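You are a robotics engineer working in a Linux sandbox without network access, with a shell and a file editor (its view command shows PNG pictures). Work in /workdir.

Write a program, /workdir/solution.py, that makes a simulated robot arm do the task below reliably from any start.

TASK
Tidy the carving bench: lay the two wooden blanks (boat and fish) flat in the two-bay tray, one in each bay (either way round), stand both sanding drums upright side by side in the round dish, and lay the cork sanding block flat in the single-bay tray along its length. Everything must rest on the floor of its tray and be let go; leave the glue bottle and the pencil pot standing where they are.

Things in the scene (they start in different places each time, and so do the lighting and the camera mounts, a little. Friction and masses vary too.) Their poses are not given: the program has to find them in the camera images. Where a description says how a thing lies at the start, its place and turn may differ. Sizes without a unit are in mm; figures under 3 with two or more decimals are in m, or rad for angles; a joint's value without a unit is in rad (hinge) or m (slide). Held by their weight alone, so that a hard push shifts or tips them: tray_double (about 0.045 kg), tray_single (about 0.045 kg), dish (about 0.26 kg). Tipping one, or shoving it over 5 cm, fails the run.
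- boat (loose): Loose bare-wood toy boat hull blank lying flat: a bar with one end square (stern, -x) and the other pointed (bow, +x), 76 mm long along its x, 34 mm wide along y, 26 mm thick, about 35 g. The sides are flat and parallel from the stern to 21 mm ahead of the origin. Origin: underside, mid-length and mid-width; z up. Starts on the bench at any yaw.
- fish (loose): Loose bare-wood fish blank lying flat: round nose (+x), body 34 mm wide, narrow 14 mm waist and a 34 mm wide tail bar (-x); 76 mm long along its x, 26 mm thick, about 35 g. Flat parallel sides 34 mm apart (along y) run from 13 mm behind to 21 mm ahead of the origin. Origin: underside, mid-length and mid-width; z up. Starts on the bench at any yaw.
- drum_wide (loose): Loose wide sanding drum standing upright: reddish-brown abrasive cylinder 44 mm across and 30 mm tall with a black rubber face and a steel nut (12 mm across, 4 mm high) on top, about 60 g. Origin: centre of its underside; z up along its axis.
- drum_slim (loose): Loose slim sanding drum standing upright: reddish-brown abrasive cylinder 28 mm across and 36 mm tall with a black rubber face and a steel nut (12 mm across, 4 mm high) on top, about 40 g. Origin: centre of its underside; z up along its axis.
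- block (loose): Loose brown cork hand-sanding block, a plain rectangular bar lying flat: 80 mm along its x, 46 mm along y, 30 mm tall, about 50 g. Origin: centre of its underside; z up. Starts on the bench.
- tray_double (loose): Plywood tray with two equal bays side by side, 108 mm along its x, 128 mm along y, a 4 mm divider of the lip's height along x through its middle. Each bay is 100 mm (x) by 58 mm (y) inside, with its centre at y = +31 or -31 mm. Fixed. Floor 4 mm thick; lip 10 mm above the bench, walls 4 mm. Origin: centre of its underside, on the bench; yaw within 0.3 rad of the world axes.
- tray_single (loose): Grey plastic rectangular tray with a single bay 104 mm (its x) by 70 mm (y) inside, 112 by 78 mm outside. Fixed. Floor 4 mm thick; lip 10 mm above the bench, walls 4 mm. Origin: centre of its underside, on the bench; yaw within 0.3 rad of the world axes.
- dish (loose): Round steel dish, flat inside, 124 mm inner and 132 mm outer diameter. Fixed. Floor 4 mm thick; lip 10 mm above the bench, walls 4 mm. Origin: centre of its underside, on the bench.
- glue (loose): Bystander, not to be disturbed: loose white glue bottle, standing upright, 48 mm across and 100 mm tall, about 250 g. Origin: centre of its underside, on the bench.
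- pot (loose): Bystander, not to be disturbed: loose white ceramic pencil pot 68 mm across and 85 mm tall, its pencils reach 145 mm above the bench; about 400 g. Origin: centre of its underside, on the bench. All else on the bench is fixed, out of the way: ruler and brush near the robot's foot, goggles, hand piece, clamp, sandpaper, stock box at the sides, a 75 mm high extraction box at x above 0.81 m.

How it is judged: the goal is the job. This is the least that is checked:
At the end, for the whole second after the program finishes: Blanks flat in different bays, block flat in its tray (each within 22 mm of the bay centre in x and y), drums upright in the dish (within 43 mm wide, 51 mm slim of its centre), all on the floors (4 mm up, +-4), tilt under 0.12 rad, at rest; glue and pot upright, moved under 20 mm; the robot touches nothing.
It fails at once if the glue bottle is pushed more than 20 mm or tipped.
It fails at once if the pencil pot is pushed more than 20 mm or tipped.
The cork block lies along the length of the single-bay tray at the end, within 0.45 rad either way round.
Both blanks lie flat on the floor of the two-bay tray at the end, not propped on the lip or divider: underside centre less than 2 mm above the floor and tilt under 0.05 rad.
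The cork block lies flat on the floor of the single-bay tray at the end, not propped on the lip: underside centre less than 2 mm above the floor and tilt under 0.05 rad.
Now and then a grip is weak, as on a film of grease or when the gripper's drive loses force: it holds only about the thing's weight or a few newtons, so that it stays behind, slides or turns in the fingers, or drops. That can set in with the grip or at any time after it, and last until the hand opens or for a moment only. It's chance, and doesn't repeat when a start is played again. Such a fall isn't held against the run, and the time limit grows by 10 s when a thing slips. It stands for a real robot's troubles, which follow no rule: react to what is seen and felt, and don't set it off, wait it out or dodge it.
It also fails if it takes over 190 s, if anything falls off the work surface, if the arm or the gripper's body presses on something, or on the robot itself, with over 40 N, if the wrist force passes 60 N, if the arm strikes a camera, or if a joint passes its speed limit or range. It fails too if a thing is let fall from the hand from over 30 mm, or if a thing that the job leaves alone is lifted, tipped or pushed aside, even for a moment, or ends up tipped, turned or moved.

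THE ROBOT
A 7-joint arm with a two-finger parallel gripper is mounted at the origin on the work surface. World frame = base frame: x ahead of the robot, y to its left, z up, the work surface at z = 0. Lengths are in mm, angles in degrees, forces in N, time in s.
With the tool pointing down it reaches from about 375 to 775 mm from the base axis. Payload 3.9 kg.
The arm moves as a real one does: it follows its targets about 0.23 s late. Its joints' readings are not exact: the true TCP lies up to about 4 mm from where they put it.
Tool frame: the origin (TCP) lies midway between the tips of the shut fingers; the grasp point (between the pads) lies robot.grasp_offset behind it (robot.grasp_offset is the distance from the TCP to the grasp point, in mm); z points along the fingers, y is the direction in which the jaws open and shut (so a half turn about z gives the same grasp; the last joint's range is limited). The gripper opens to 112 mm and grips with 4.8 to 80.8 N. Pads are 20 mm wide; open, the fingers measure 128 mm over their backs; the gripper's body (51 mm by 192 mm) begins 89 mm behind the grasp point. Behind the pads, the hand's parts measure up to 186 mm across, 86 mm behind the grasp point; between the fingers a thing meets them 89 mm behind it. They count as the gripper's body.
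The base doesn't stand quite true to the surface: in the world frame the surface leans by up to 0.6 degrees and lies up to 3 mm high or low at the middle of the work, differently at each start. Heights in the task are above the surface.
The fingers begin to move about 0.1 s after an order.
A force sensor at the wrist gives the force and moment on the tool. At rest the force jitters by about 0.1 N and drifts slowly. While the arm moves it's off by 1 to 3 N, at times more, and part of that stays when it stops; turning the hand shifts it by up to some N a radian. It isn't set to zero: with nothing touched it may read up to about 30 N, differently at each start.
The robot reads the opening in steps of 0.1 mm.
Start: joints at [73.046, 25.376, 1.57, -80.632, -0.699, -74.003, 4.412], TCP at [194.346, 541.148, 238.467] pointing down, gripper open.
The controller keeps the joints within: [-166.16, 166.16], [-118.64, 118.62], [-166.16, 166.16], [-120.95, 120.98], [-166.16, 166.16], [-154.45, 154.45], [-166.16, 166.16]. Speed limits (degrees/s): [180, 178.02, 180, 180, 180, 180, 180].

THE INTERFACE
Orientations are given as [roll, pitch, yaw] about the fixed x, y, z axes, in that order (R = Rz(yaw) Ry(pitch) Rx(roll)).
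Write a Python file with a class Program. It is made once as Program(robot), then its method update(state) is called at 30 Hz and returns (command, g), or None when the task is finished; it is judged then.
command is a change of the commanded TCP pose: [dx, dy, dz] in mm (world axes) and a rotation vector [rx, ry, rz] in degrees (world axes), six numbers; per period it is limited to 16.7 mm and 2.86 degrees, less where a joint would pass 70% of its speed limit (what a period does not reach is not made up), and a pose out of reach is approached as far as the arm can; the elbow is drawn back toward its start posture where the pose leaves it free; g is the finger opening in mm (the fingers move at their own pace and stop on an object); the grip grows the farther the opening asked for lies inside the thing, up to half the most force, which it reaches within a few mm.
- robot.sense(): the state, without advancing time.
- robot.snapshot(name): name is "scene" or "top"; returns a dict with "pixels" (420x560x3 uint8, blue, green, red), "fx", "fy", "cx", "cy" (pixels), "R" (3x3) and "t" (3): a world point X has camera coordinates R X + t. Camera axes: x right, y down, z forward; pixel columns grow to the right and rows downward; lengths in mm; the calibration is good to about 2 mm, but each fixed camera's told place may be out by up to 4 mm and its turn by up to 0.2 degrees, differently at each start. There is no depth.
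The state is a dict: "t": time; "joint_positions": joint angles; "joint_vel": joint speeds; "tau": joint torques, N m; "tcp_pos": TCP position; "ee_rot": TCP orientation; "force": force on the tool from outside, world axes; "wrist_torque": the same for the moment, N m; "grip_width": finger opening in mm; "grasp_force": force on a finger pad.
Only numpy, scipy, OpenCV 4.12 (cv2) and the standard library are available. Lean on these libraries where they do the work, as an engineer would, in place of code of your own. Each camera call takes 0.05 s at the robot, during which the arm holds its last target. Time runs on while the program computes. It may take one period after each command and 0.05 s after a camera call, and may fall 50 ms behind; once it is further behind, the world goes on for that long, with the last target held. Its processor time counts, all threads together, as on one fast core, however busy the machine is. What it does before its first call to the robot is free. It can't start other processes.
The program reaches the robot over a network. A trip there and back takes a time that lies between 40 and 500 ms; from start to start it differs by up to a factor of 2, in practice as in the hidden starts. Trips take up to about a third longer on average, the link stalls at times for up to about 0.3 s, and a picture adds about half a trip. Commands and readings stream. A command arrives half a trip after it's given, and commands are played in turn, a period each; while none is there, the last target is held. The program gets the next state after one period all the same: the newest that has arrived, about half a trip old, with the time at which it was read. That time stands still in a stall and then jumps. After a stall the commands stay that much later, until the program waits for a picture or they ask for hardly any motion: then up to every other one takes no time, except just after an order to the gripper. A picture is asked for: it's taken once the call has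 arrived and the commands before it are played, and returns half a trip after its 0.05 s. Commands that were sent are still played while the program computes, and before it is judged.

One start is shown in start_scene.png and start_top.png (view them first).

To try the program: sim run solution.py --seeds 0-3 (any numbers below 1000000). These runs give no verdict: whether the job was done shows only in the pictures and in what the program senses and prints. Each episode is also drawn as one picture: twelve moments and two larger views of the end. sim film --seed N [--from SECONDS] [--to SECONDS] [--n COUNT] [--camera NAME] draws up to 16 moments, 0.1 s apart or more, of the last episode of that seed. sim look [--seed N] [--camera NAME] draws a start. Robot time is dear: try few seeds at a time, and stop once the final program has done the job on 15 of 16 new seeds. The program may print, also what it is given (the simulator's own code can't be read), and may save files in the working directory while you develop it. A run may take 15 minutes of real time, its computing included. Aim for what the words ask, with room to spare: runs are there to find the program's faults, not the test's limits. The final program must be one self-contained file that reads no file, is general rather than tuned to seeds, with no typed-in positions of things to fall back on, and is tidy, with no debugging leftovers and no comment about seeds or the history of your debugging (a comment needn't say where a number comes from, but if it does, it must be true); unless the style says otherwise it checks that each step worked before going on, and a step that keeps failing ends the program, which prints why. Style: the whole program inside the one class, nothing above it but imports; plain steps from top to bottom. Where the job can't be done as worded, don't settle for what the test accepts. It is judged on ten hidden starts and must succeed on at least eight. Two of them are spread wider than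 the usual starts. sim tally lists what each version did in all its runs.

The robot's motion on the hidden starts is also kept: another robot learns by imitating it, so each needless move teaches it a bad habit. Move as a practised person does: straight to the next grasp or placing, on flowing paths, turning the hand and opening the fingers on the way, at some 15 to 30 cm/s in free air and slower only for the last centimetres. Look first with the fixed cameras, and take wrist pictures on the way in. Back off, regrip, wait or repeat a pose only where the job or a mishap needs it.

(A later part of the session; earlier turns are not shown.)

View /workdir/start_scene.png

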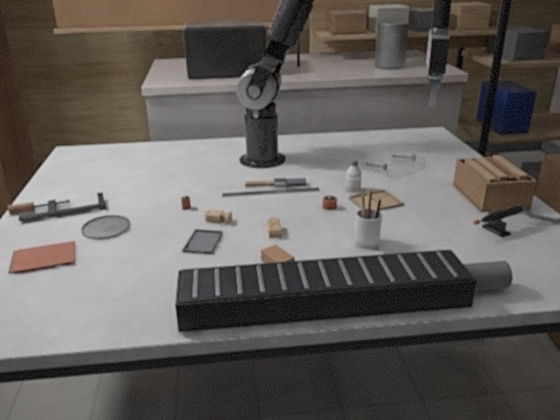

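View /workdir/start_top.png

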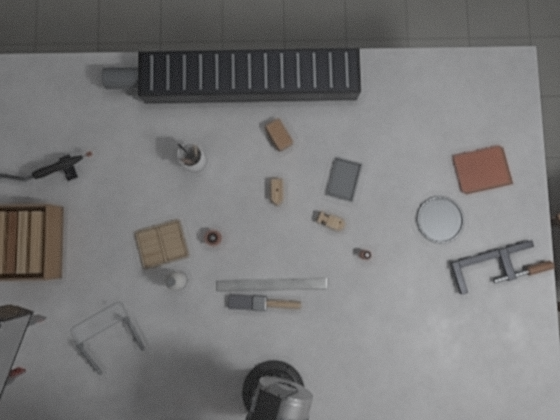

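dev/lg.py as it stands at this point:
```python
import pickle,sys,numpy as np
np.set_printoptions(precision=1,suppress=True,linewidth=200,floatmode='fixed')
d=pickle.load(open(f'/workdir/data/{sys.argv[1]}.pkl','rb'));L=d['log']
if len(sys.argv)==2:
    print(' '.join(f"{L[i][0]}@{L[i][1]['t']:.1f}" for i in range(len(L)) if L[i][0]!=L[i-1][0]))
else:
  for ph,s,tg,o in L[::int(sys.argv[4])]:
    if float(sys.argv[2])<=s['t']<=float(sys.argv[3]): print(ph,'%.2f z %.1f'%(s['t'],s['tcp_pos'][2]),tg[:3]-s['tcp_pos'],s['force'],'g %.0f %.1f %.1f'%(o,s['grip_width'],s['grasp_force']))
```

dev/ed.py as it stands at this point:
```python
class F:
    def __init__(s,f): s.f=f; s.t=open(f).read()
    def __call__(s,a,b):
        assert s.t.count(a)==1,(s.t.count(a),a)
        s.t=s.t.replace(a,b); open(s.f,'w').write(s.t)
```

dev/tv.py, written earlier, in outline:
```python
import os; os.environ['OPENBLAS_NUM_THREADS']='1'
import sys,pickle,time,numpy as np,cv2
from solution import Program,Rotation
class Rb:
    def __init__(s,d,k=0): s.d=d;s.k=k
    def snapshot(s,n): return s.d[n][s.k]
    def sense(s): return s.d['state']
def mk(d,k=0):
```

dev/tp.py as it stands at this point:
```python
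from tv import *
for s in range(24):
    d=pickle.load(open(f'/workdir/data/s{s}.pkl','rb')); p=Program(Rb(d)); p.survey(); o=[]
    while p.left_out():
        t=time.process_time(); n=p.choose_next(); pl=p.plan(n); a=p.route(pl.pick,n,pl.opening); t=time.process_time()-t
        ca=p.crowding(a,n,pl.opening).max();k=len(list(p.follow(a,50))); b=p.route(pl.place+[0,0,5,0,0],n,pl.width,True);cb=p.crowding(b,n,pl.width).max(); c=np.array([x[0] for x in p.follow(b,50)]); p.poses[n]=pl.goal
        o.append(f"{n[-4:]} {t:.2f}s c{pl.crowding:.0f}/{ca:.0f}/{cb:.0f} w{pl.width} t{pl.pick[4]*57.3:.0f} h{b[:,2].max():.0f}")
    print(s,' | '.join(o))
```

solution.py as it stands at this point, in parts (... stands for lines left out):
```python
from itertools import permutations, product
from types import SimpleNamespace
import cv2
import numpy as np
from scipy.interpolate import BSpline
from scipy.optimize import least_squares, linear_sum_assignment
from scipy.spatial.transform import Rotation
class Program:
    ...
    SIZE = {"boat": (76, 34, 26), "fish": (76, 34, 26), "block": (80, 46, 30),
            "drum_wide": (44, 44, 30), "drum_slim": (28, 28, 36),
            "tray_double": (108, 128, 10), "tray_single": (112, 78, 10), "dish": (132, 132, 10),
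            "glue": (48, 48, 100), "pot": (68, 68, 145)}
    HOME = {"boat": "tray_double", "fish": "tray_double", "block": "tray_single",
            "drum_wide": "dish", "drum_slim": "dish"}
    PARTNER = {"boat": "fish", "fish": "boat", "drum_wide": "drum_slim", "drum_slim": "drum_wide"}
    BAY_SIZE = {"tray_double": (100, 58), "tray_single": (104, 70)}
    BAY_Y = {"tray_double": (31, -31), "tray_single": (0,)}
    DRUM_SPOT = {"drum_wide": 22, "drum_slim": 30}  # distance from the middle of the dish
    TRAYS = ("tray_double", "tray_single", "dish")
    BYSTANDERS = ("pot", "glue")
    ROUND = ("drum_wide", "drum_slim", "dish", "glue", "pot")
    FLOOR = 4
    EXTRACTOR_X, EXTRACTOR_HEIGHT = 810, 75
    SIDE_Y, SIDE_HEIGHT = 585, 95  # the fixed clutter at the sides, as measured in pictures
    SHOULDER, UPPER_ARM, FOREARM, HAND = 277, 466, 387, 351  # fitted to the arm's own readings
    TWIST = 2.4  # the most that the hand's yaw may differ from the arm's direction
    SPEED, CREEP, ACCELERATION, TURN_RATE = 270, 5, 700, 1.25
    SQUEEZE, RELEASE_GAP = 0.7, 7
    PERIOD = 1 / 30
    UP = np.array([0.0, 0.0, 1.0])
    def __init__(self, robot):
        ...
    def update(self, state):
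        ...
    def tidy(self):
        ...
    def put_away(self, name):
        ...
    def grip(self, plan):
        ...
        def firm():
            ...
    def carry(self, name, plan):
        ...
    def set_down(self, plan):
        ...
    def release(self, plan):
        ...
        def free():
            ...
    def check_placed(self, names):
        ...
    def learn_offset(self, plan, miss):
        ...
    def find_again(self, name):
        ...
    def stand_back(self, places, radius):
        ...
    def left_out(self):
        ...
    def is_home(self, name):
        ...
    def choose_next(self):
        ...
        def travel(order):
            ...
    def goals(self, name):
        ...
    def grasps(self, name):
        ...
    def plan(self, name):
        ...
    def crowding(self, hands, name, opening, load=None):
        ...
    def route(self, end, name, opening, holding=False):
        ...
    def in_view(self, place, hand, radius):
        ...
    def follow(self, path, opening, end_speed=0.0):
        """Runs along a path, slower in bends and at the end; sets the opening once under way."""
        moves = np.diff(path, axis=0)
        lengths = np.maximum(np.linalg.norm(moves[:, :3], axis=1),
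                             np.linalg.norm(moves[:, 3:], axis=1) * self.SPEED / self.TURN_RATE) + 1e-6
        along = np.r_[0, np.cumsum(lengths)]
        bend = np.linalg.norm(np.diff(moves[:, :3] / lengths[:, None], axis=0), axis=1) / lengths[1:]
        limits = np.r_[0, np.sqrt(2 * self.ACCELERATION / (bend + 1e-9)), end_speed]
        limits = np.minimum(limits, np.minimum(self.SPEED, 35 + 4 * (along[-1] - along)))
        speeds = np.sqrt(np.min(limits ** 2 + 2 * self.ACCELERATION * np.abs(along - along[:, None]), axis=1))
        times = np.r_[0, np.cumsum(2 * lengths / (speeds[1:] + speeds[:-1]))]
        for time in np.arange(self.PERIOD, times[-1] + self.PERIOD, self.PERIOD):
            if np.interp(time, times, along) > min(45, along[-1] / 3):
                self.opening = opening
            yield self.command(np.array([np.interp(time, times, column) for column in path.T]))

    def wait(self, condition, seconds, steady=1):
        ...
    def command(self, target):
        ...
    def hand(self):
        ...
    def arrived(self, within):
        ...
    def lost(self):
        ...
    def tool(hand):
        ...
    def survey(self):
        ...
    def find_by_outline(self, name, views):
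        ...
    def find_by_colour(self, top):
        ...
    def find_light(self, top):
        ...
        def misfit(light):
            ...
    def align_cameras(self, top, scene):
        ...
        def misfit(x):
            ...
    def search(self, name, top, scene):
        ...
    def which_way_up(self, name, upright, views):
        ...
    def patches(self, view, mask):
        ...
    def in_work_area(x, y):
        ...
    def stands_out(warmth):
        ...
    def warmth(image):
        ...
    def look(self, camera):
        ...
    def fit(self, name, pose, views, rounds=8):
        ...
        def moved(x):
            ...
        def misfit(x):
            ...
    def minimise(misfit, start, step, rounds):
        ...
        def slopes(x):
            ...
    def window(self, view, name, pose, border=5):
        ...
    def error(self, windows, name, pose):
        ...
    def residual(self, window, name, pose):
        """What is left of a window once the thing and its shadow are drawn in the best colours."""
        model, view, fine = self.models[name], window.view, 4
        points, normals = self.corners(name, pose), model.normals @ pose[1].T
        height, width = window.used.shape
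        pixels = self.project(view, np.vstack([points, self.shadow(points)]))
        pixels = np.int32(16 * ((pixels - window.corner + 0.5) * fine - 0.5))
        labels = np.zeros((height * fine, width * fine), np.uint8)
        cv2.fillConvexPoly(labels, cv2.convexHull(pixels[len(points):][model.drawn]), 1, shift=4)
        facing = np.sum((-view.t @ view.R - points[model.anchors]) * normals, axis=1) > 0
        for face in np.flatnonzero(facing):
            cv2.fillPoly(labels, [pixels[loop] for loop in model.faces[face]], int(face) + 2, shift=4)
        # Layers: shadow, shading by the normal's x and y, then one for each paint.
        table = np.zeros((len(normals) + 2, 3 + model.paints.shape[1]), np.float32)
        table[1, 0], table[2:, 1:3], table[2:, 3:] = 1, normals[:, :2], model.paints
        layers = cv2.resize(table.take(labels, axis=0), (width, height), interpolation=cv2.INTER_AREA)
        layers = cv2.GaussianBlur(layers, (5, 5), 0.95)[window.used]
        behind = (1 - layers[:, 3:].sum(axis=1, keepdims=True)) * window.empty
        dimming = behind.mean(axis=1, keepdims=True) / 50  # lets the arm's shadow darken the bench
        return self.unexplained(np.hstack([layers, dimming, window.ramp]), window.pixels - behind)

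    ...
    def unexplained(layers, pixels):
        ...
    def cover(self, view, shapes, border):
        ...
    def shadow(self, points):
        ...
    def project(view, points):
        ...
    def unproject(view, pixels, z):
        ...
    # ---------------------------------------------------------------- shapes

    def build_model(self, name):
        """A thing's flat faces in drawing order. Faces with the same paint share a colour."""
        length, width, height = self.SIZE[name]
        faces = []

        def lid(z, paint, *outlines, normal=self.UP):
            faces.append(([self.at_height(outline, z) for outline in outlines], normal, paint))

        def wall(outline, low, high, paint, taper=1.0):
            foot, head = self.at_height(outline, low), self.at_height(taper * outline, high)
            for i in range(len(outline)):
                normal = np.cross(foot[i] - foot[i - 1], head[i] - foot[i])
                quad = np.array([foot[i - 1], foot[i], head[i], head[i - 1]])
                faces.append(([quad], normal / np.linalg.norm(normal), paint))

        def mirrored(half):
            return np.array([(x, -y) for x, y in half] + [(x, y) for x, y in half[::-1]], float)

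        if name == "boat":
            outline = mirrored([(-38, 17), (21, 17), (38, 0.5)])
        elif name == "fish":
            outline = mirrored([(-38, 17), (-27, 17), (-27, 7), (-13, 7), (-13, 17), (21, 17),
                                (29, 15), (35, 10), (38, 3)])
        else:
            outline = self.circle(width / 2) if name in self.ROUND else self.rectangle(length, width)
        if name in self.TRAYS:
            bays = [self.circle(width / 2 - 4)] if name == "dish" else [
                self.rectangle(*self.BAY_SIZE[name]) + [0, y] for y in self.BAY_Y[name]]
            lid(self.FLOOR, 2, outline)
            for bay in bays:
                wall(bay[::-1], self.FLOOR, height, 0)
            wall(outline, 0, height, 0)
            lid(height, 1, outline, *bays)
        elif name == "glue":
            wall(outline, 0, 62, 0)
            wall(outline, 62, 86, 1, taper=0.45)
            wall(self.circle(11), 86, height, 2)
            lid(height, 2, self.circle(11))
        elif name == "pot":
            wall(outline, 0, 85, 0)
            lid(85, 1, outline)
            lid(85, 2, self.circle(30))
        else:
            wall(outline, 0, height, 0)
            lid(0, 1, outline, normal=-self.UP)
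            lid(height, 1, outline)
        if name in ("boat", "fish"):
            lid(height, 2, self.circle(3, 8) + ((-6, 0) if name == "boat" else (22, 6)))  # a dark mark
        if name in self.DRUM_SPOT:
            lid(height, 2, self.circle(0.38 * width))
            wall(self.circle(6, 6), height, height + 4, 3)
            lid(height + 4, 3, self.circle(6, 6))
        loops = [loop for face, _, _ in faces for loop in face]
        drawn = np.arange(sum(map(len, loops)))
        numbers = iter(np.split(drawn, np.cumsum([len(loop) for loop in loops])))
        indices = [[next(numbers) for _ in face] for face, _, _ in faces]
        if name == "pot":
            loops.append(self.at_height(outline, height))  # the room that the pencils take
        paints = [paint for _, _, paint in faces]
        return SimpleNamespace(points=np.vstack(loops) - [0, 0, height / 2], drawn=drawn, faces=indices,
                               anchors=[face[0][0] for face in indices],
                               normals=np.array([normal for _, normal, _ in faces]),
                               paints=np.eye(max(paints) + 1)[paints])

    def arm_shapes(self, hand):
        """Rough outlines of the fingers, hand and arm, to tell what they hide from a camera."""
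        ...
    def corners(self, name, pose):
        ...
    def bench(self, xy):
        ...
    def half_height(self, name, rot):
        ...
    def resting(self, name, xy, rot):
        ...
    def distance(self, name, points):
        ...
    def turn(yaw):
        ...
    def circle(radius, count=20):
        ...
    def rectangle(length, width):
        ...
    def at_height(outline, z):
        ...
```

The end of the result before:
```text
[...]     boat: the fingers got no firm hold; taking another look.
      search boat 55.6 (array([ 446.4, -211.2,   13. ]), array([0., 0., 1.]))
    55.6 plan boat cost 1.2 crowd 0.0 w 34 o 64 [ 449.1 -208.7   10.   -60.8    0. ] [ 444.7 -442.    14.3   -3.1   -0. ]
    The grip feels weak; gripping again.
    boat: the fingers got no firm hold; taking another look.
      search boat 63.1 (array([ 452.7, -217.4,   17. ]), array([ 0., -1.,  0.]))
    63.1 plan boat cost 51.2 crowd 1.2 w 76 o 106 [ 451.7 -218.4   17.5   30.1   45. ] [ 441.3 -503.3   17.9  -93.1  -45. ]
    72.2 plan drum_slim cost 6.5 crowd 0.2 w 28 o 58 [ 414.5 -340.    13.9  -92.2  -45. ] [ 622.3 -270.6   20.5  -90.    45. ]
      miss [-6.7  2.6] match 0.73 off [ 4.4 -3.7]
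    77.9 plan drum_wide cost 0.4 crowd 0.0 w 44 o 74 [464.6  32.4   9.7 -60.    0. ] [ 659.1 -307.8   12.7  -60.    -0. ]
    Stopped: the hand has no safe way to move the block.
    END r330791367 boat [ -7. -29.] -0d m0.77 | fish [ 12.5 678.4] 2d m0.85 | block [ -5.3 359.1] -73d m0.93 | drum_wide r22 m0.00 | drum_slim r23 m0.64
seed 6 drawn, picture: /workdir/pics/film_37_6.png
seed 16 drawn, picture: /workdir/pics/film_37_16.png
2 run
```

```bash
cd /workdir; cat > dev/sh.py <<'E'
import pickle,sys,numpy as np,cv2
rows=[]
for a in sys.argv[1:]:
    f,t,x,y=a.split(','); d=pickle.load(open(f'/workdir/data/{f}.pkl','rb')); r=[]
    for c in('top','scene'):
        s=min([s for s in d['shots'] if s['name']==c],key=lambda s:abs(s['time']-float(t))); u=s['K']@(s['R']@[float(x),float(y),15]+s['t'])
        r.append(cv2.resize(cv2.getRectSubPix(s['image'],(71,71),tuple((u[:2]/u[2]).round())),None,fx=4,fy=4,interpolation=2))
    rows.append(np.vstack(r))
cv2.imwrite('/workdir/pics/z.png',cv2.convertScaleAbs(np.hstack(rows),alpha=1.3))
E
python3 dev/sh.py r360228762,13.1,376,-159 r360228762,24.5,419,266 r360228762,91,553,-327 r360228762,112.8,553,-327 r330791367,11.9,453,-211 r330791367,22.1,491,204; python3 dev/lg.py r360228762; python3 dev/lg.py r360228762 67 71 6; python3 dev/lg.py r360228762 94 96.5 3;python3 dev/lg.py r273723170 3.2 5 2
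```

View /workdir/pics/z.png

```text
go@0.0 grip@5.0 rel@6.8 carry@7.7 down@9.9 rel@11.2 back@11.5 go@13.1 grip@17.0 carry@18.2 down@20.6 rel@22.5 back@22.9 go@24.5 grip@29.3 carry@30.2 down@32.3 rel@34.5 back@34.8 go@36.3 grip@38.9 carry@39.9 down@42.0 rel@44.6 back@45.0 go@46.5 grip@50.5 carry@51.9 down@54.2 rel@57.2 back@57.5 go@59.0 grip@61.6 carry@62.6 down@66.1 rel@66.5 go@66.8 grip@68.4 back@69.9 go@71.7 grip@74.1 back@75.6 go@77.2 grip@79.9 carry@80.7 down@82.9 rel@83.1 go@83.4 grip@85.5 rel@87.5 back@89.4 go@91.0 grip@94.6 rel@96.5 back@97.0 go@98.6 grip@102.1 rel@103.9 back@104.5 go@106.2 grip@109.2 rel@110.7 back@111.2
go 67.00 z 19.9 [ 11.4 -23.2  14.8] [-2.1  6.2  2.3] g 83 82.9 0.8
go 67.20 z 20.2 [ 10.0 -13.9  44.7] [-2.5  6.6  1.3] g 110 83.0 0.4
go 67.38 z 22.2 [ 6.6 29.0 47.8] [-2.7  6.9 -1.2] g 110 83.0 0.0
go 67.59 z 52.3 [ 3.6 83.0 17.7] [-3.6  6.1 -0.3] g 110 87.3 0.0
go 67.79 z 70.8 [-0.7 99.9 -3.6] [-2.2  6.6  1.6] g 110 108.2 0.0
go 68.01 z 75.2 [  0.6  57.7 -31.8] [-2.5  6.2  2.4] g 110 110.0 0.0
go 68.21 z 71.6 [  4.4   9.4 -45.4] [-1.8  5.7  1.5] g 110 110.0 0.0
grip 68.39 z 56.4 [  6.7 -13.6 -35.5] [-2.6  8.1  2.1] g 110 110.0 0.0
grip 68.51 z 43.5 [  8.5 -18.7 -22.6] [ 2.2  7.6 18.5] g 110 110.0 10.4
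grip 68.81 z 38.7 [  5.2 -17.8 -17.7] [ 7.9 11.9 58.0] g 110 110.1 28.0
grip 69.00 z 37.9 [  4.0 -17.0 -16.9] [ 8.7 11.3 57.0] g 110 110.2 27.6
grip 69.20 z 37.5 [  3.2 -16.5 -16.5] [ 9.6 10.5 56.0] g 110 110.2 27.1
grip 69.40 z 37.5 [  3.1 -16.4 -16.5] [ 9.6 10.5 56.0] g 110 110.2 27.1
grip 69.59 z 37.5 [  3.0 -16.4 -16.5] [ 9.6 10.5 56.0] g 110 110.2 27.1
grip 69.80 z 37.5 [  3.0 -16.4 -16.5] [ 9.6 10.5 56.1] g 110 110.2 27.1
back 69.97 z 37.5 [0.0 0.0 6.2] [ 9.7 10.5 56.1] g 115 110.2 27.1
back 70.21 z 37.5 [ 7.4  5.8 29.1] [ 9.7 10.4 56.2] g 115 110.2 27.1
back 70.40 z 37.4 [41.0 31.3 33.6] [ 9.1  9.9 53.0] g 115 111.9 25.7
back 70.60 z 39.0 [82.3 59.0 45.3] [ 0.6  4.6 20.7] g 115 112.1 11.3
back 70.80 z 43.8 [100.1  63.5  56.4] [-3.3  5.7  0.6] g 115 112.1 0.0
back 71.00 z 49.7 [81.0 46.8 57.9] [-2.8  5.4  0.3] g 115 112.1 0.0
go 94.03 z 73.6 [144.8  -4.2 -11.3] [-4.0  7.1  1.3] g 64 64.0 0.0
go 94.16 z 68.2 [116.9  -3.0 -20.4] [-3.9  6.4  0.3] g 64 64.0 0.0
go 94.22 z 66.8 [101.4  -2.2 -33.3] [-2.3  7.1  0.1] g 64 64.0 0.0
go 94.35 z 65.0 [ 65.4  -0.7 -41.1] [-3.4  6.8  1.1] g 64 64.0 0.0
go 94.44 z 63.3 [ 41.7  -0.2 -45.9] [-2.4  3.9  2.8] g 64 64.0 0.0
go 94.55 z 59.0 [ 20.1   1.0 -45.4] [-1.2  6.6  1.4] g 64 64.0 0.0
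grip 94.66 z 49.8 [  8.2   1.9 -36.7] [-1.8  6.1  2.1] g 64 64.0 0.0
grip 94.74 z 39.4 [  4.1  -1.7 -26.3] [-2.5  6.9  0.9] g 64 64.0 0.0
grip 94.86 z 26.6 [  0.5  -1.8 -13.6] [-2.8  6.3 -0.7] g 64 64.0 0.0
grip 94.95 z 19.6 [-2.1 -0.4 -6.6] [-1.4  6.4  0.5] g 33 64.0 0.0
grip 95.04 z 13.9 [-2.0  0.4 -0.8] [-2.4  6.1  0.9] g 33 64.0 0.0
grip 95.15 z 9.2 [-0.4  0.7  3.9] [-2.2  5.9  1.2] g 33 64.0 0.0
grip 95.26 z 5.5 [1.0 0.7 7.5] [-2.1  6.5  1.3] g 33 64.0 0.0
grip 95.34 z 4.7 [1.1 0.7 8.4] [-4.8 11.8 20.7] g 33 64.0 9.5
grip 95.46 z 4.0 [ 1.0 -2.0  9.0] [-8.6 25.4 30.0] g 33 58.2 14.4
grip 95.55 z 3.1 [ 0.8 -7.1 10.0] [-9.1 36.3 33.9] g 33 47.7 16.2
grip 95.64 z 2.5 [  0.7 -11.0  10.6] [-8.8 34.9 31.1] g 33 39.7 42.1
grip 95.72 z 2.5 [  0.7 -11.0  10.5] [-5.6 33.6 28.2] g 33 39.6 41.4
grip 95.86 z 2.5 [  0.7 -11.1  10.5] [-5.6 33.8 28.7] g 33 39.6 41.5
grip 95.96 z 2.5 [  0.7 -11.1  10.5] [-5.7 33.8 28.7] g 33 39.6 41.5
grip 96.05 z 2.5 [  0.7 -11.1  10.5] [-5.7 33.8 28.8] g 33 39.6 41.5
grip 96.15 z 2.5 [  0.6 -11.1  10.6] [-5.8 33.9 28.8] g 33 39.6 41.6
grip 96.26 z 2.5 [  0.6 -11.1  10.6] [-5.9 33.9 28.8] g 33 39.6 41.6
grip 96.36 z 2.5 [  0.6 -11.1  10.6] [-5.9 34.1 28.8] g 33 39.6 41.6
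grip 96.46 z 2.5 [  0.6 -11.1  10.6] [-5.9 34.0 28.8] g 33 39.6 41.6
go 3.23 z 55.1 [  6.6  -1.8 -38.0] [-4.6  0.1 -2.1] g 110 110.0 0.0
go 3.31 z 46.0 [  0.8  -0.0 -30.1] [-4.7 -1.2 -0.8] g 110 110.0 0.0
grip 3.38 z 39.5 [ -1.8  -0.7 -23.6] [-4.3  0.7 -1.2] g 110 110.0 0.0
grip 3.43 z 33.8 [ -1.8  -1.4 -18.0] [-4.3 -0.6 -1.9] g 110 110.0 0.0
grip 3.50 z 28.0 [ -0.7  -1.7 -12.2] [-6.1  0.4 -2.2] g 110 110.0 0.0
grip 3.58 z 23.1 [ 0.3 -1.8 -7.2] [-5.8  0.2 -1.7] g 110 110.0 0.0
grip 3.63 z 20.6 [ 0.3 -1.4 -4.8] [-5.8  0.5 -2.4] g 79 110.0 0.0
grip 3.70 z 18.9 [ 0.1 -1.1 -3.1] [-6.1  0.2 -1.9] g 79 110.0 0.0
grip 3.77 z 18.1 [-0.0 -0.9 -2.2] [-6.1  0.3 -1.9] g 79 110.0 0.0
grip 3.83 z 17.5 [-0.1 -0.8 -1.7] [-6.2  0.2 -1.6] g 79 110.0 0.0
grip 3.91 z 16.9 [-0.1 -0.6 -1.1] [-6.3  0.2 -2.1] g 79 106.6 0.0
grip 3.97 z 16.5 [-0.1 -0.5 -0.7] [-6.2 -0.0 -2.0] g 79 100.4 0.0
grip 3.97 z 16.5 [-0.1 -0.5 -0.7] [-6.2 -0.0 -2.0] g 79 100.4 0.0
grip 3.97 z 16.5 [-0.1 -0.5 -0.7] [-6.2 -0.0 -2.0] g 79 100.4 0.0
grip 3.97 z 16.5 [-0.1 -0.5 -0.7] [-6.2 -0.0 -2.0] g 79 100.4 0.0
carry 4.23 z 15.2 [0.1 0.2 2.4] [-8.6 -1.6  8.3] g 79 79.8 14.0
carry 4.29 z 15.1 [0.1 0.2 5.8] [-10.8  -3.2  13.4] g 79 79.7 16.6
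carry 4.37 z 15.1 [ 0.0  0.1 10.7] [-11.5  -3.5  17.3] g 79 79.7 17.0
carry 4.43 z 15.1 [-0.1  0.0 20.0] [-11.8  -3.3  21.1] g 79 79.7 17.0
carry 4.51 z 15.1 [-0.2 -0.1 32.4] [-10.6  -2.9  20.9] g 79 79.7 16.9
carry 4.58 z 15.1 [-0.2 -0.1 47.9] [-11.1  -3.0  21.1] g 79 79.7 17.0
carry 4.63 z 15.1 [-0.1 -0.3 65.6] [-10.1  -2.5  17.4] g 79 79.7 17.0
carry 4.70 z 15.2 [-0.0 -0.6 83.5] [-7.0 -1.1  4.8] g 79 79.7 16.9
carry 4.76 z 15.4 [  0.2  -1.3 101.3] [-6.1 -0.5 -2.6] g 79 79.7 16.9
carry 4.81 z 16.7 [  0.7  -2.6 117.9] [-5.5 -0.3 -2.6] g 79 79.7 16.9
carry 4.91 z 24.4 [  3.5  -2.7 128.1] [-6.0 -0.2 -4.1] g 79 79.7 16.9
carry 4.97 z 33.9 [  5.5  -6.8 134.5] [-7.0 -0.4 -3.9] g 79 79.7 16.9
```

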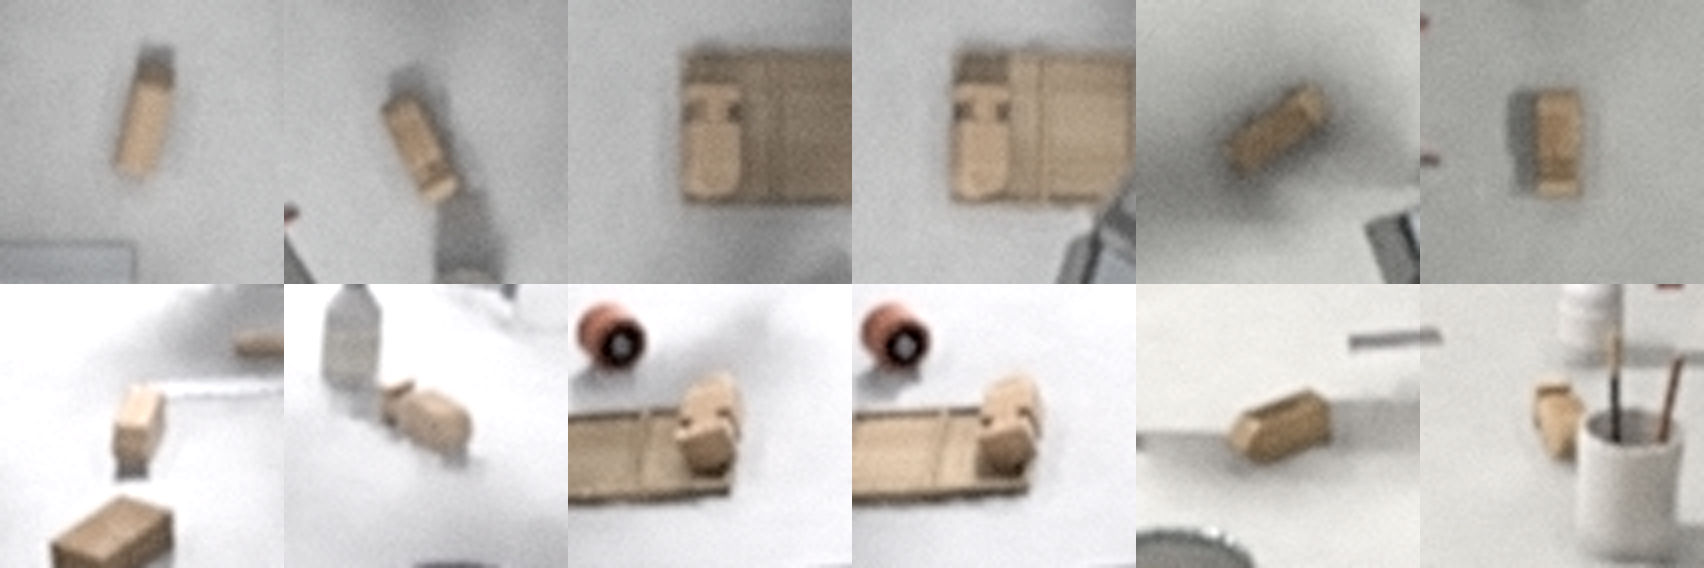

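```bash
cd /workdir; cat > dev/jv.py <<'E'
import pickle,sys,numpy as np,itertools
np.set_printoptions(precision=0,suppress=True,linewidth=200)
for f in sys.argv[1:]:
    d=pickle.load(open(f'/workdir/data/{f}.pkl','rb'))
    for k,g in itertools.groupby(d['log'],lambda e:e[0]):
        g=list(g); v=np.abs([e[1]['joint_vel'] for e in g]); i=v.max(1).argmax(); s=g[i][1]
        if v.max()>85: print(f,k,'%.1f'%s['t'],'n',(v.max(1)>110).sum(),'v',s['joint_vel'],'q',s['joint_positions'],s['tcp_pos'],s['ee_rot'])
        if k=='carry' and g[0][3]>70 and g[0][3]<78: print('   width',g[5][1]['grip_width'],g[5][1]['grasp_force'])
E
python3 dev/jv.py r273723170 r270212658 r360228762 r330791367
```

```text
r273723170 go 31.2 n 7 v [ -22.   -0.   10.   -9.   77.   15. -120.] q [  17.   20.   16. -119.    4.  -16.  -17.] [498. 295.  99.] [-179.  -26.   45.]
r273723170 back 38.2 n 0 v [ -14.   20.   21.   76.  -21. -100.   12.] q [ 21.  39. -22. -92.  15. -35.   6.] [646.   5.  79.] [180. -17. -12.]
r270212658 go 32.8 n 0 v [-31. -15.   7. -26.  -2.  11. -92.] q [  -4.   28.   10. -104.   -6.  -48.  -15.] [522.  -4.  73.] [-180.   -0.   24.]
r360228762 carry 9.2 n 10 v [ -84.   -3.   39.    1.   69.   -2. -121.] q [ -23.   23.    2. -118.    6.  -41.  -88.] [ 386. -160.   54.] [-178.   -4.   63.]
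   width 74.942 15.643461222352926
r360228762 carry 20.0 n 10 v [ -77.   -0.   45.   -9.   60.    0. -120.] q [  13.   26.   17. -113.   12.  -39.  -78.] [414. 265.  53.] [-178.  -15.   98.]
   width 75.649 17.04211324453354
r360228762 carry 53.7 n 5 v [101.  17. -65. -21. -57.  35. 113.] q [  39.   26.  -16. -115.   -8.  -38.   80.] [449.  98.  74.] [179. -12. -48.]
r360228762 go 60.7 n 0 v [ 61.  28. -29.   8. -42.   0.  95.] q [  56.   24.  -16. -111.   -7.  -46.   95.] [395. 226. 104.] [180. -11. -49.]
r360228762 carry 64.3 n 19 v [ -86.   -3.   54.   18.   35.  -27. -125.] q [  18.   24.    2. -117.  -21.  -30.   54.] [514.  83.  72.] [178. -14. -16.]
   width 75.75 19.0768205083441
r360228762 go 79.3 n 0 v [-62.  16.  55.  -2.  71.   1. -88.] q [ -43.   25.   11. -110.   22.  -35.  -95.] [ 480. -245.   73.] [172. -19.  46.]
r360228762 back 90.7 n 0 v [-105.  -54.   44.    5.   26.  -17.  -65.] q [  15.   36.  -37. -118.    1.  -29.  -84.] [ 364. -254.   61.] [174.  20.  66.]
r330791367 carry 7.9 n 10 v [ -82.   -2.   52.  -23.   76.   16. -121.] q [ -43.   25.   14. -115.   22.  -33.  -76.] [ 464. -206.   53.] [-178.  -20.   27.]
   width 75.447 7.010790475687827
r330791367 back 11.5 n 0 v [ 62.  -2. -48.  25. -78.  -9. 107.] q [ -46.   26.    5. -111.   32.  -40.  -94.] [ 435. -258.   67.] [-178.  -23.   27.]
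r330791367 carry 17.8 n 0 v [ 80.   0. -45.  17. -72.  -7.  96.] q [  10.   30.    7. -105.   20.  -42.  -87.] [489. 203.  49.] [-178.  -17.   88.]
   width 75.75 20.475794970989227
r330791367 back 30.6 n 0 v [-22. -19.  19.  19. -12. -88.  -6.] q [  59.   38.  -26. -101.   15.  -26.   14.] [515. 324.  68.] [180. -20.  14.]
r330791367 go 33.3 n 20 v [ -84.    0.   41.   -8.   37.  -25. -124.] q [  -5.   24.   13. -114.   28.  -33.  -78.] [512. 140.  71.] [-179.  -24.   62.]
r330791367 back 36.9 n 0 v [ 77. -19. -21.  -2. -62.   5.  87.] q [  -7.   25.    9. -112.   23.  -48. -101.] [444.  90.  71.] [-176.  -21.   85.]
r330791367 carry 43.5 n 0 v [ 91.  28. -70. -26. -47.  45.  92.] q [  -9.   37.  -19. -106.  -15.  -37.  -97.] [ 418. -343.   52.] [-176.   20.   86.]
r330791367 back 46.5 n 0 v [-97. -38.  58.  20.  45. -43. -83.] q [  -7.   37.  -25. -108.  -16.  -36.  -93.] [ 370. -369.   66.] [-175.   24.   80.]
   width 75.75 19.464766048047863
```

```bash
cd /workdir; python3 - <<'E'
import sys; sys.path.insert(0,'dev')
from ed import F
r=F('solution.py')
def between(a,b,new):
    i=r.t.index(a); j=r.t.index(b,i); r(r.t[i:j],new)
r("= 0.7, 7","= 0.6, 7")
r('''        lengths = np.maximum(np.linalg.norm(moves[:, :3], axis=1),
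                             np.linalg.norm(moves[:, 3:], axis=1) * self.SPEED / self.TURN_RATE) + 1e-6
''','''        # Turning, and above all tilting, counts as distance, so that no joint meets its speed limit.
        twists = moves[:, 3] - np.diff(np.arctan2(path[:, 1], path[:, 0]))
        turns = np.maximum(np.abs(moves[:, 3]), 0.8 * np.abs(twists)) + 2.2 * np.abs(moves[:, 4])
        lengths = np.maximum(np.linalg.norm(moves[:, :3], axis=1), turns * self.SPEED / self.TURN_RATE)
        lengths = lengths * (1 + 0.6 * np.abs(path[1:, 4])) + 1e-6
''')
between("        # Layers: shadow","        dimming =",'''        # Layers: coverage, shadow, shading by the normal's x and y, then one for each paint.
        table = np.zeros((len(normals) + 2, 4 + model.paints.shape[1]), np.float32)
        table[2:, 0], table[1, 1], table[2:, 2:4], table[2:, 4:] = 1, 1, normals[:, :2], model.paints
        layers = cv2.resize(table.take(labels, axis=0), (width, height), interpolation=cv2.INTER_AREA)
        layers = cv2.GaussianBlur(layers, (5, 5), 0.95)[window.used]
        behind = (1 - layers[:, :1]) * window.empty
''')
r("np.hstack([layers, dimming","np.hstack([layers[:, 1:], dimming")
r("lid(height, 2, self.circle(3, 8) + ((-6, 0) if name == \"boat\" else (22, 6)))  # a dark mark","mark = self.circle(3, 8) + ((-6, 0) if name == \"boat\" else (22, 6))\n            lid(height, 1, mark, shade=0.35)")
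r('''normal=self.UP):
            faces.append(([self.at_height(outline, z) for outline in outlines], normal, paint))''','''normal=self.UP, shade=1.0):
            loops = [self.at_height(outline, z) for outline in outlines]
            faces.append((loops, normal, shade * np.eye(4)[paint]))''')
r("np.linalg.norm(normal), paint))","np.linalg.norm(normal), np.eye(4)[paint]))")
r("        paints = [paint for _, _, paint in faces]\n","")
r("paints=np.eye(max(paints) + 1)[paints])","paints=np.array([paint for _, _, paint in faces]))")
E
cat > dev/t4.py <<'E'
from tv import *
from types import SimpleNamespace as NS
def load(f,t):
    d=pickle.load(open(f'/workdir/data/{f}.pkl','rb')); p=mk({'state':d['log'][0][1]}); p.plane,p.light=d['plane'],d['light']; p.empty={k:v.astype('f4') for k,v in d['empty'].items()}
    i=min([i for i,s in enumerate(d['shots']) if s['name']=='scene'],key=lambda i:abs(d['shots'][i]['time']-t))
    V=[NS(**{**s,'image':s['image'].astype('f4')}) for s in d['shots'][i-1:i+1]]; p.poses=dict(V[0].poses); p.views={v.name:v for v in V}; return p,V
def hyp(p,n,up,V):
    W=[w for w in (p.window(v,n,up,6) for v in V) if w.seen>.4]; o=[]
    for roll in (0,180,90,-90):
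        for yaw in (0,np.pi):
            q=p.fit(n,p.resting(n,up[0][:2],p.turn(yaw+np.arctan2(up[1][1,0],up[1][0,0]))@Rotation.from_euler('x',roll,degrees=True).as_matrix()),V)[0]; o.append((p.error(W,n,q),q))
    e=np.array([a for a,_ in o]); b=o[e.argmin()][1]; return e/e.min(),b[0],b[1][:,2],b[1][:,0]
if __name__=='__main__':
  for f,t,n in [('r360228762',13.1,'boat'),('r360228762',24.5,'fish'),('r360228762',36.3,'block'),('r360228762',90.9,'boat'),('r360228762',98.6,'fish'),('r360228762',112.8,'fish'),('r330791367',11.9,'boat'),('r330791367',22.1,'fish'),('r330791367',55.6,'boat'),('r330791367',63.1,'boat'),('r330791367',99,'boat')]:
    p,V=load(f,t); q=p.search(n,*V); print(f,t,n,*hyp(p,n,q,V))
  for f in 'r160327422 r159337351 r167815378 r156936243 r273723170 r270212658'.split():
    for n in('boat','fish'):
        p,V=load(f,999); t=time.time();q=p.search(n,*V); print(f,n,'%.1fs'%(time.time()-t),q and (q[0]-p.poses[n][0],hyp(p,n,q,V)[0]))
  for s in range(0,24,2):
    p=mk(pickle.load(open(f'/workdir/data/s{s}.pkl','rb'))); p.survey(); print(s,*[hyp(p,n,p.poses[n],list(p.views.values()))[0] for n in('boat','fish')])
E
python3 dev/t4.py
```

```text
r360228762 13.1 boat [2.72 3.19 2.74 3.16 1.   1.37 1.1  1.68] [ 390.36 -161.37   17.14] [-0.2  -0.98  0.  ] [ 0.98 -0.2   0.  ]
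r360228762 24.5 fish [1.3  1.44 1.26 1.47 1.01 1.24 1.   1.2 ] [417.25 265.93  18.13] [-0.42  0.91  0.  ] [0.91 0.42 0.  ]
r360228762 36.3 block [3.67 3.68 3.68 3.67 1.01 1.01 1.   1.  ] [ 554.84 -181.27   22.43] [0.54 0.84 0.  ] [ 0.84 -0.54  0.  ]
r360228762 90.9 boat [2.32 2.11 2.26 2.13 1.   1.24 1.05 1.26] [ 368.3  -177.19   17.19] [ 0.18 -0.98  0.  ] [0.98 0.18 0.  ]
r360228762 98.6 fish [1.07 1.58 1.   1.64 1.57 1.79 1.67 1.7 ] [ 553.5  -322.43   16.08] [ 0.  0. -1.] [-1.    0.01  0.  ]
r360228762 112.8 fish [1.06 1.59 1.   1.65 1.43 1.66 1.49 1.63] [ 552.97 -316.16   16.09] [ 0.  0. -1.] [-1.    0.02  0.  ]
r330791367 11.9 boat [1.19 1.25 1.12 1.18 1.   1.14 1.   1.14] [ 463.82 -211.2    16.98] [-0.84 -0.54  0.  ] [ 0.54 -0.84  0.  ]
r330791367 22.1 fish [1.58 1.72 1.61 1.76 1.   1.33 1.13 1.31] [491.54 204.36  16.31] [ 0.01 -1.    0.  ] [1.   0.01 0.  ]
r330791367 55.6 boat [1.35 1.26 1.28 1.21 1.   1.3  1.   1.35] [ 457.58 -216.05   16.96] [-0.86 -0.51  0.  ] [ 0.51 -0.86  0.  ]
r330791367 63.1 boat [1.44 1.19 1.42 1.2  1.   1.22 1.   1.22] [ 453.04 -217.4    16.98] [0.86 0.51 0.  ] [ 0.51 -0.86  0.  ]
r330791367 99 boat [1.02 1.31 1.   1.29 1.55 1.65 1.56 1.69] [ 435.36 -501.58   17.38] [ 0.  0. -1.] [-1.    0.06  0.  ]
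r160327422 boat 0.2s (array([ 0.24,  0.05, -0.01]), array([1.  , 1.42, 1.06, 1.45, 2.03, 1.68, 2.01, 1.66]))
r160327422 fish 1.0s (array([ 0.06,  0.22, -0.02]), array([1.  , 2.31, 1.01, 2.4 , 2.51, 2.72, 2.51, 2.72]))
r159337351 boat 0.2s (array([ 0.74,  0.11, -0.  ]), array([1.  , 1.77, 1.13, 1.85, 3.85, 4.57, 3.78, 4.34]))
r159337351 fish 0.2s (array([ 1.01, -0.14,  0.  ]), array([1.  , 1.58, 1.01, 1.59, 2.55, 2.14, 2.67, 2.11]))
r167815378 boat 0.2s (array([-0.08, -0.83, -0.01]), array([1.  , 1.38, 1.03, 1.39, 1.92, 1.9 , 1.91, 1.88]))
r167815378 fish 0.3s (array([  5.22, -78.39,  -0.58]), array([nan, nan, nan, nan, nan, nan, nan, nan]))
r156936243 boat 0.8s (array([-0.77, -1.95,  0.03]), array([1.  , 1.12, 1.02, 1.16, 1.19, 1.26, 1.17, 1.25]))
r156936243 fish 0.2s (array([-0.21,  0.35, -0.  ]), array([1.  , 3.23, 1.01, 2.57, 1.97, 2.28, 1.95, 1.96]))
r273723170 boat 0.7s None
r273723170 fish 0.9s (array([ 0.97,  0.67, -0.02]), array([1.  , 1.69, 1.  , 1.7 , 1.69, 2.09, 1.91, 2.13]))
r270212658 boat 0.2s (array([-0.01,  0.78,  0.01]), array([1.  , 1.42, 1.08, 1.51, 2.61, 4.53, 2.59, 4.63]))
r270212658 fish 0.8s (array([31.24, 59.66,  0.35]), array([nan, nan, nan, nan, nan, nan, nan, nan]))
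0 [1.   2.67 1.28 2.67 5.06 5.18 5.06 5.18] [1.   2.52 1.1  2.69 3.05 2.97 2.97 2.92]
2 [1.   2.26 1.24 2.24 3.58 3.06 3.49 3.07] [1.   1.73 1.03 1.76 1.95 1.89 1.93 1.91]
4 [1.   1.46 1.08 1.51 2.27 2.55 2.28 2.56] [1.   2.6  1.06 2.41 2.99 2.79 2.98 2.87]
6 [1.   1.98 1.09 2.26 3.12 2.78 3.11 2.82] [1.   1.96 1.01 1.85 2.29 2.05 2.4  2.15]
8 [1.   1.59 1.06 1.65 2.1  2.46 2.08 2.42] [1.   2.44 1.03 2.55 1.75 1.77 1.74 1.77]
10 [1.   1.82 1.19 1.98 3.15 3.21 3.09 3.16] [1.   2.23 1.06 2.15 3.52 3.16 3.6  3.1 ]
12 [1.   1.48 1.09 1.63 2.05 2.23 2.02 2.26] [1.   2.03 1.04 1.99 2.   2.24 1.93 2.33]
14 [1.   1.82 1.12 1.8  1.77 2.24 1.78 2.21] [1.   1.58 1.04 1.62 1.54 1.5  1.52 1.53]
16 [1.   2.3  1.08 2.29 3.17 3.03 3.15 3.04] [1.   1.82 1.04 1.93 1.86 1.9  2.02 1.83]
18 [1.   2.59 1.07 2.66 4.32 3.69 4.37 3.73] [1.   1.89 1.05 1.98 2.23 2.24 2.97 2.52]
20 [1.   1.54 1.1  1.58 2.35 2.72 2.35 2.73] [1.74 1.   1.69 1.   1.94 1.98 1.95 2.02]
22 [1.   1.55 1.09 1.55 1.73 1.74 1.74 1.79] [1.   1.79 1.12 1.9  1.84 1.83 1.82 1.82]
/workdir/dev/t4.py:12: RuntimeWarning: invalid value encountered in divide
  e=np.array([a for a,_ in o]); b=o[e.argmin()][1]; return e/e.min(),b[0],b[1][:,2],b[1][:,0]
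```

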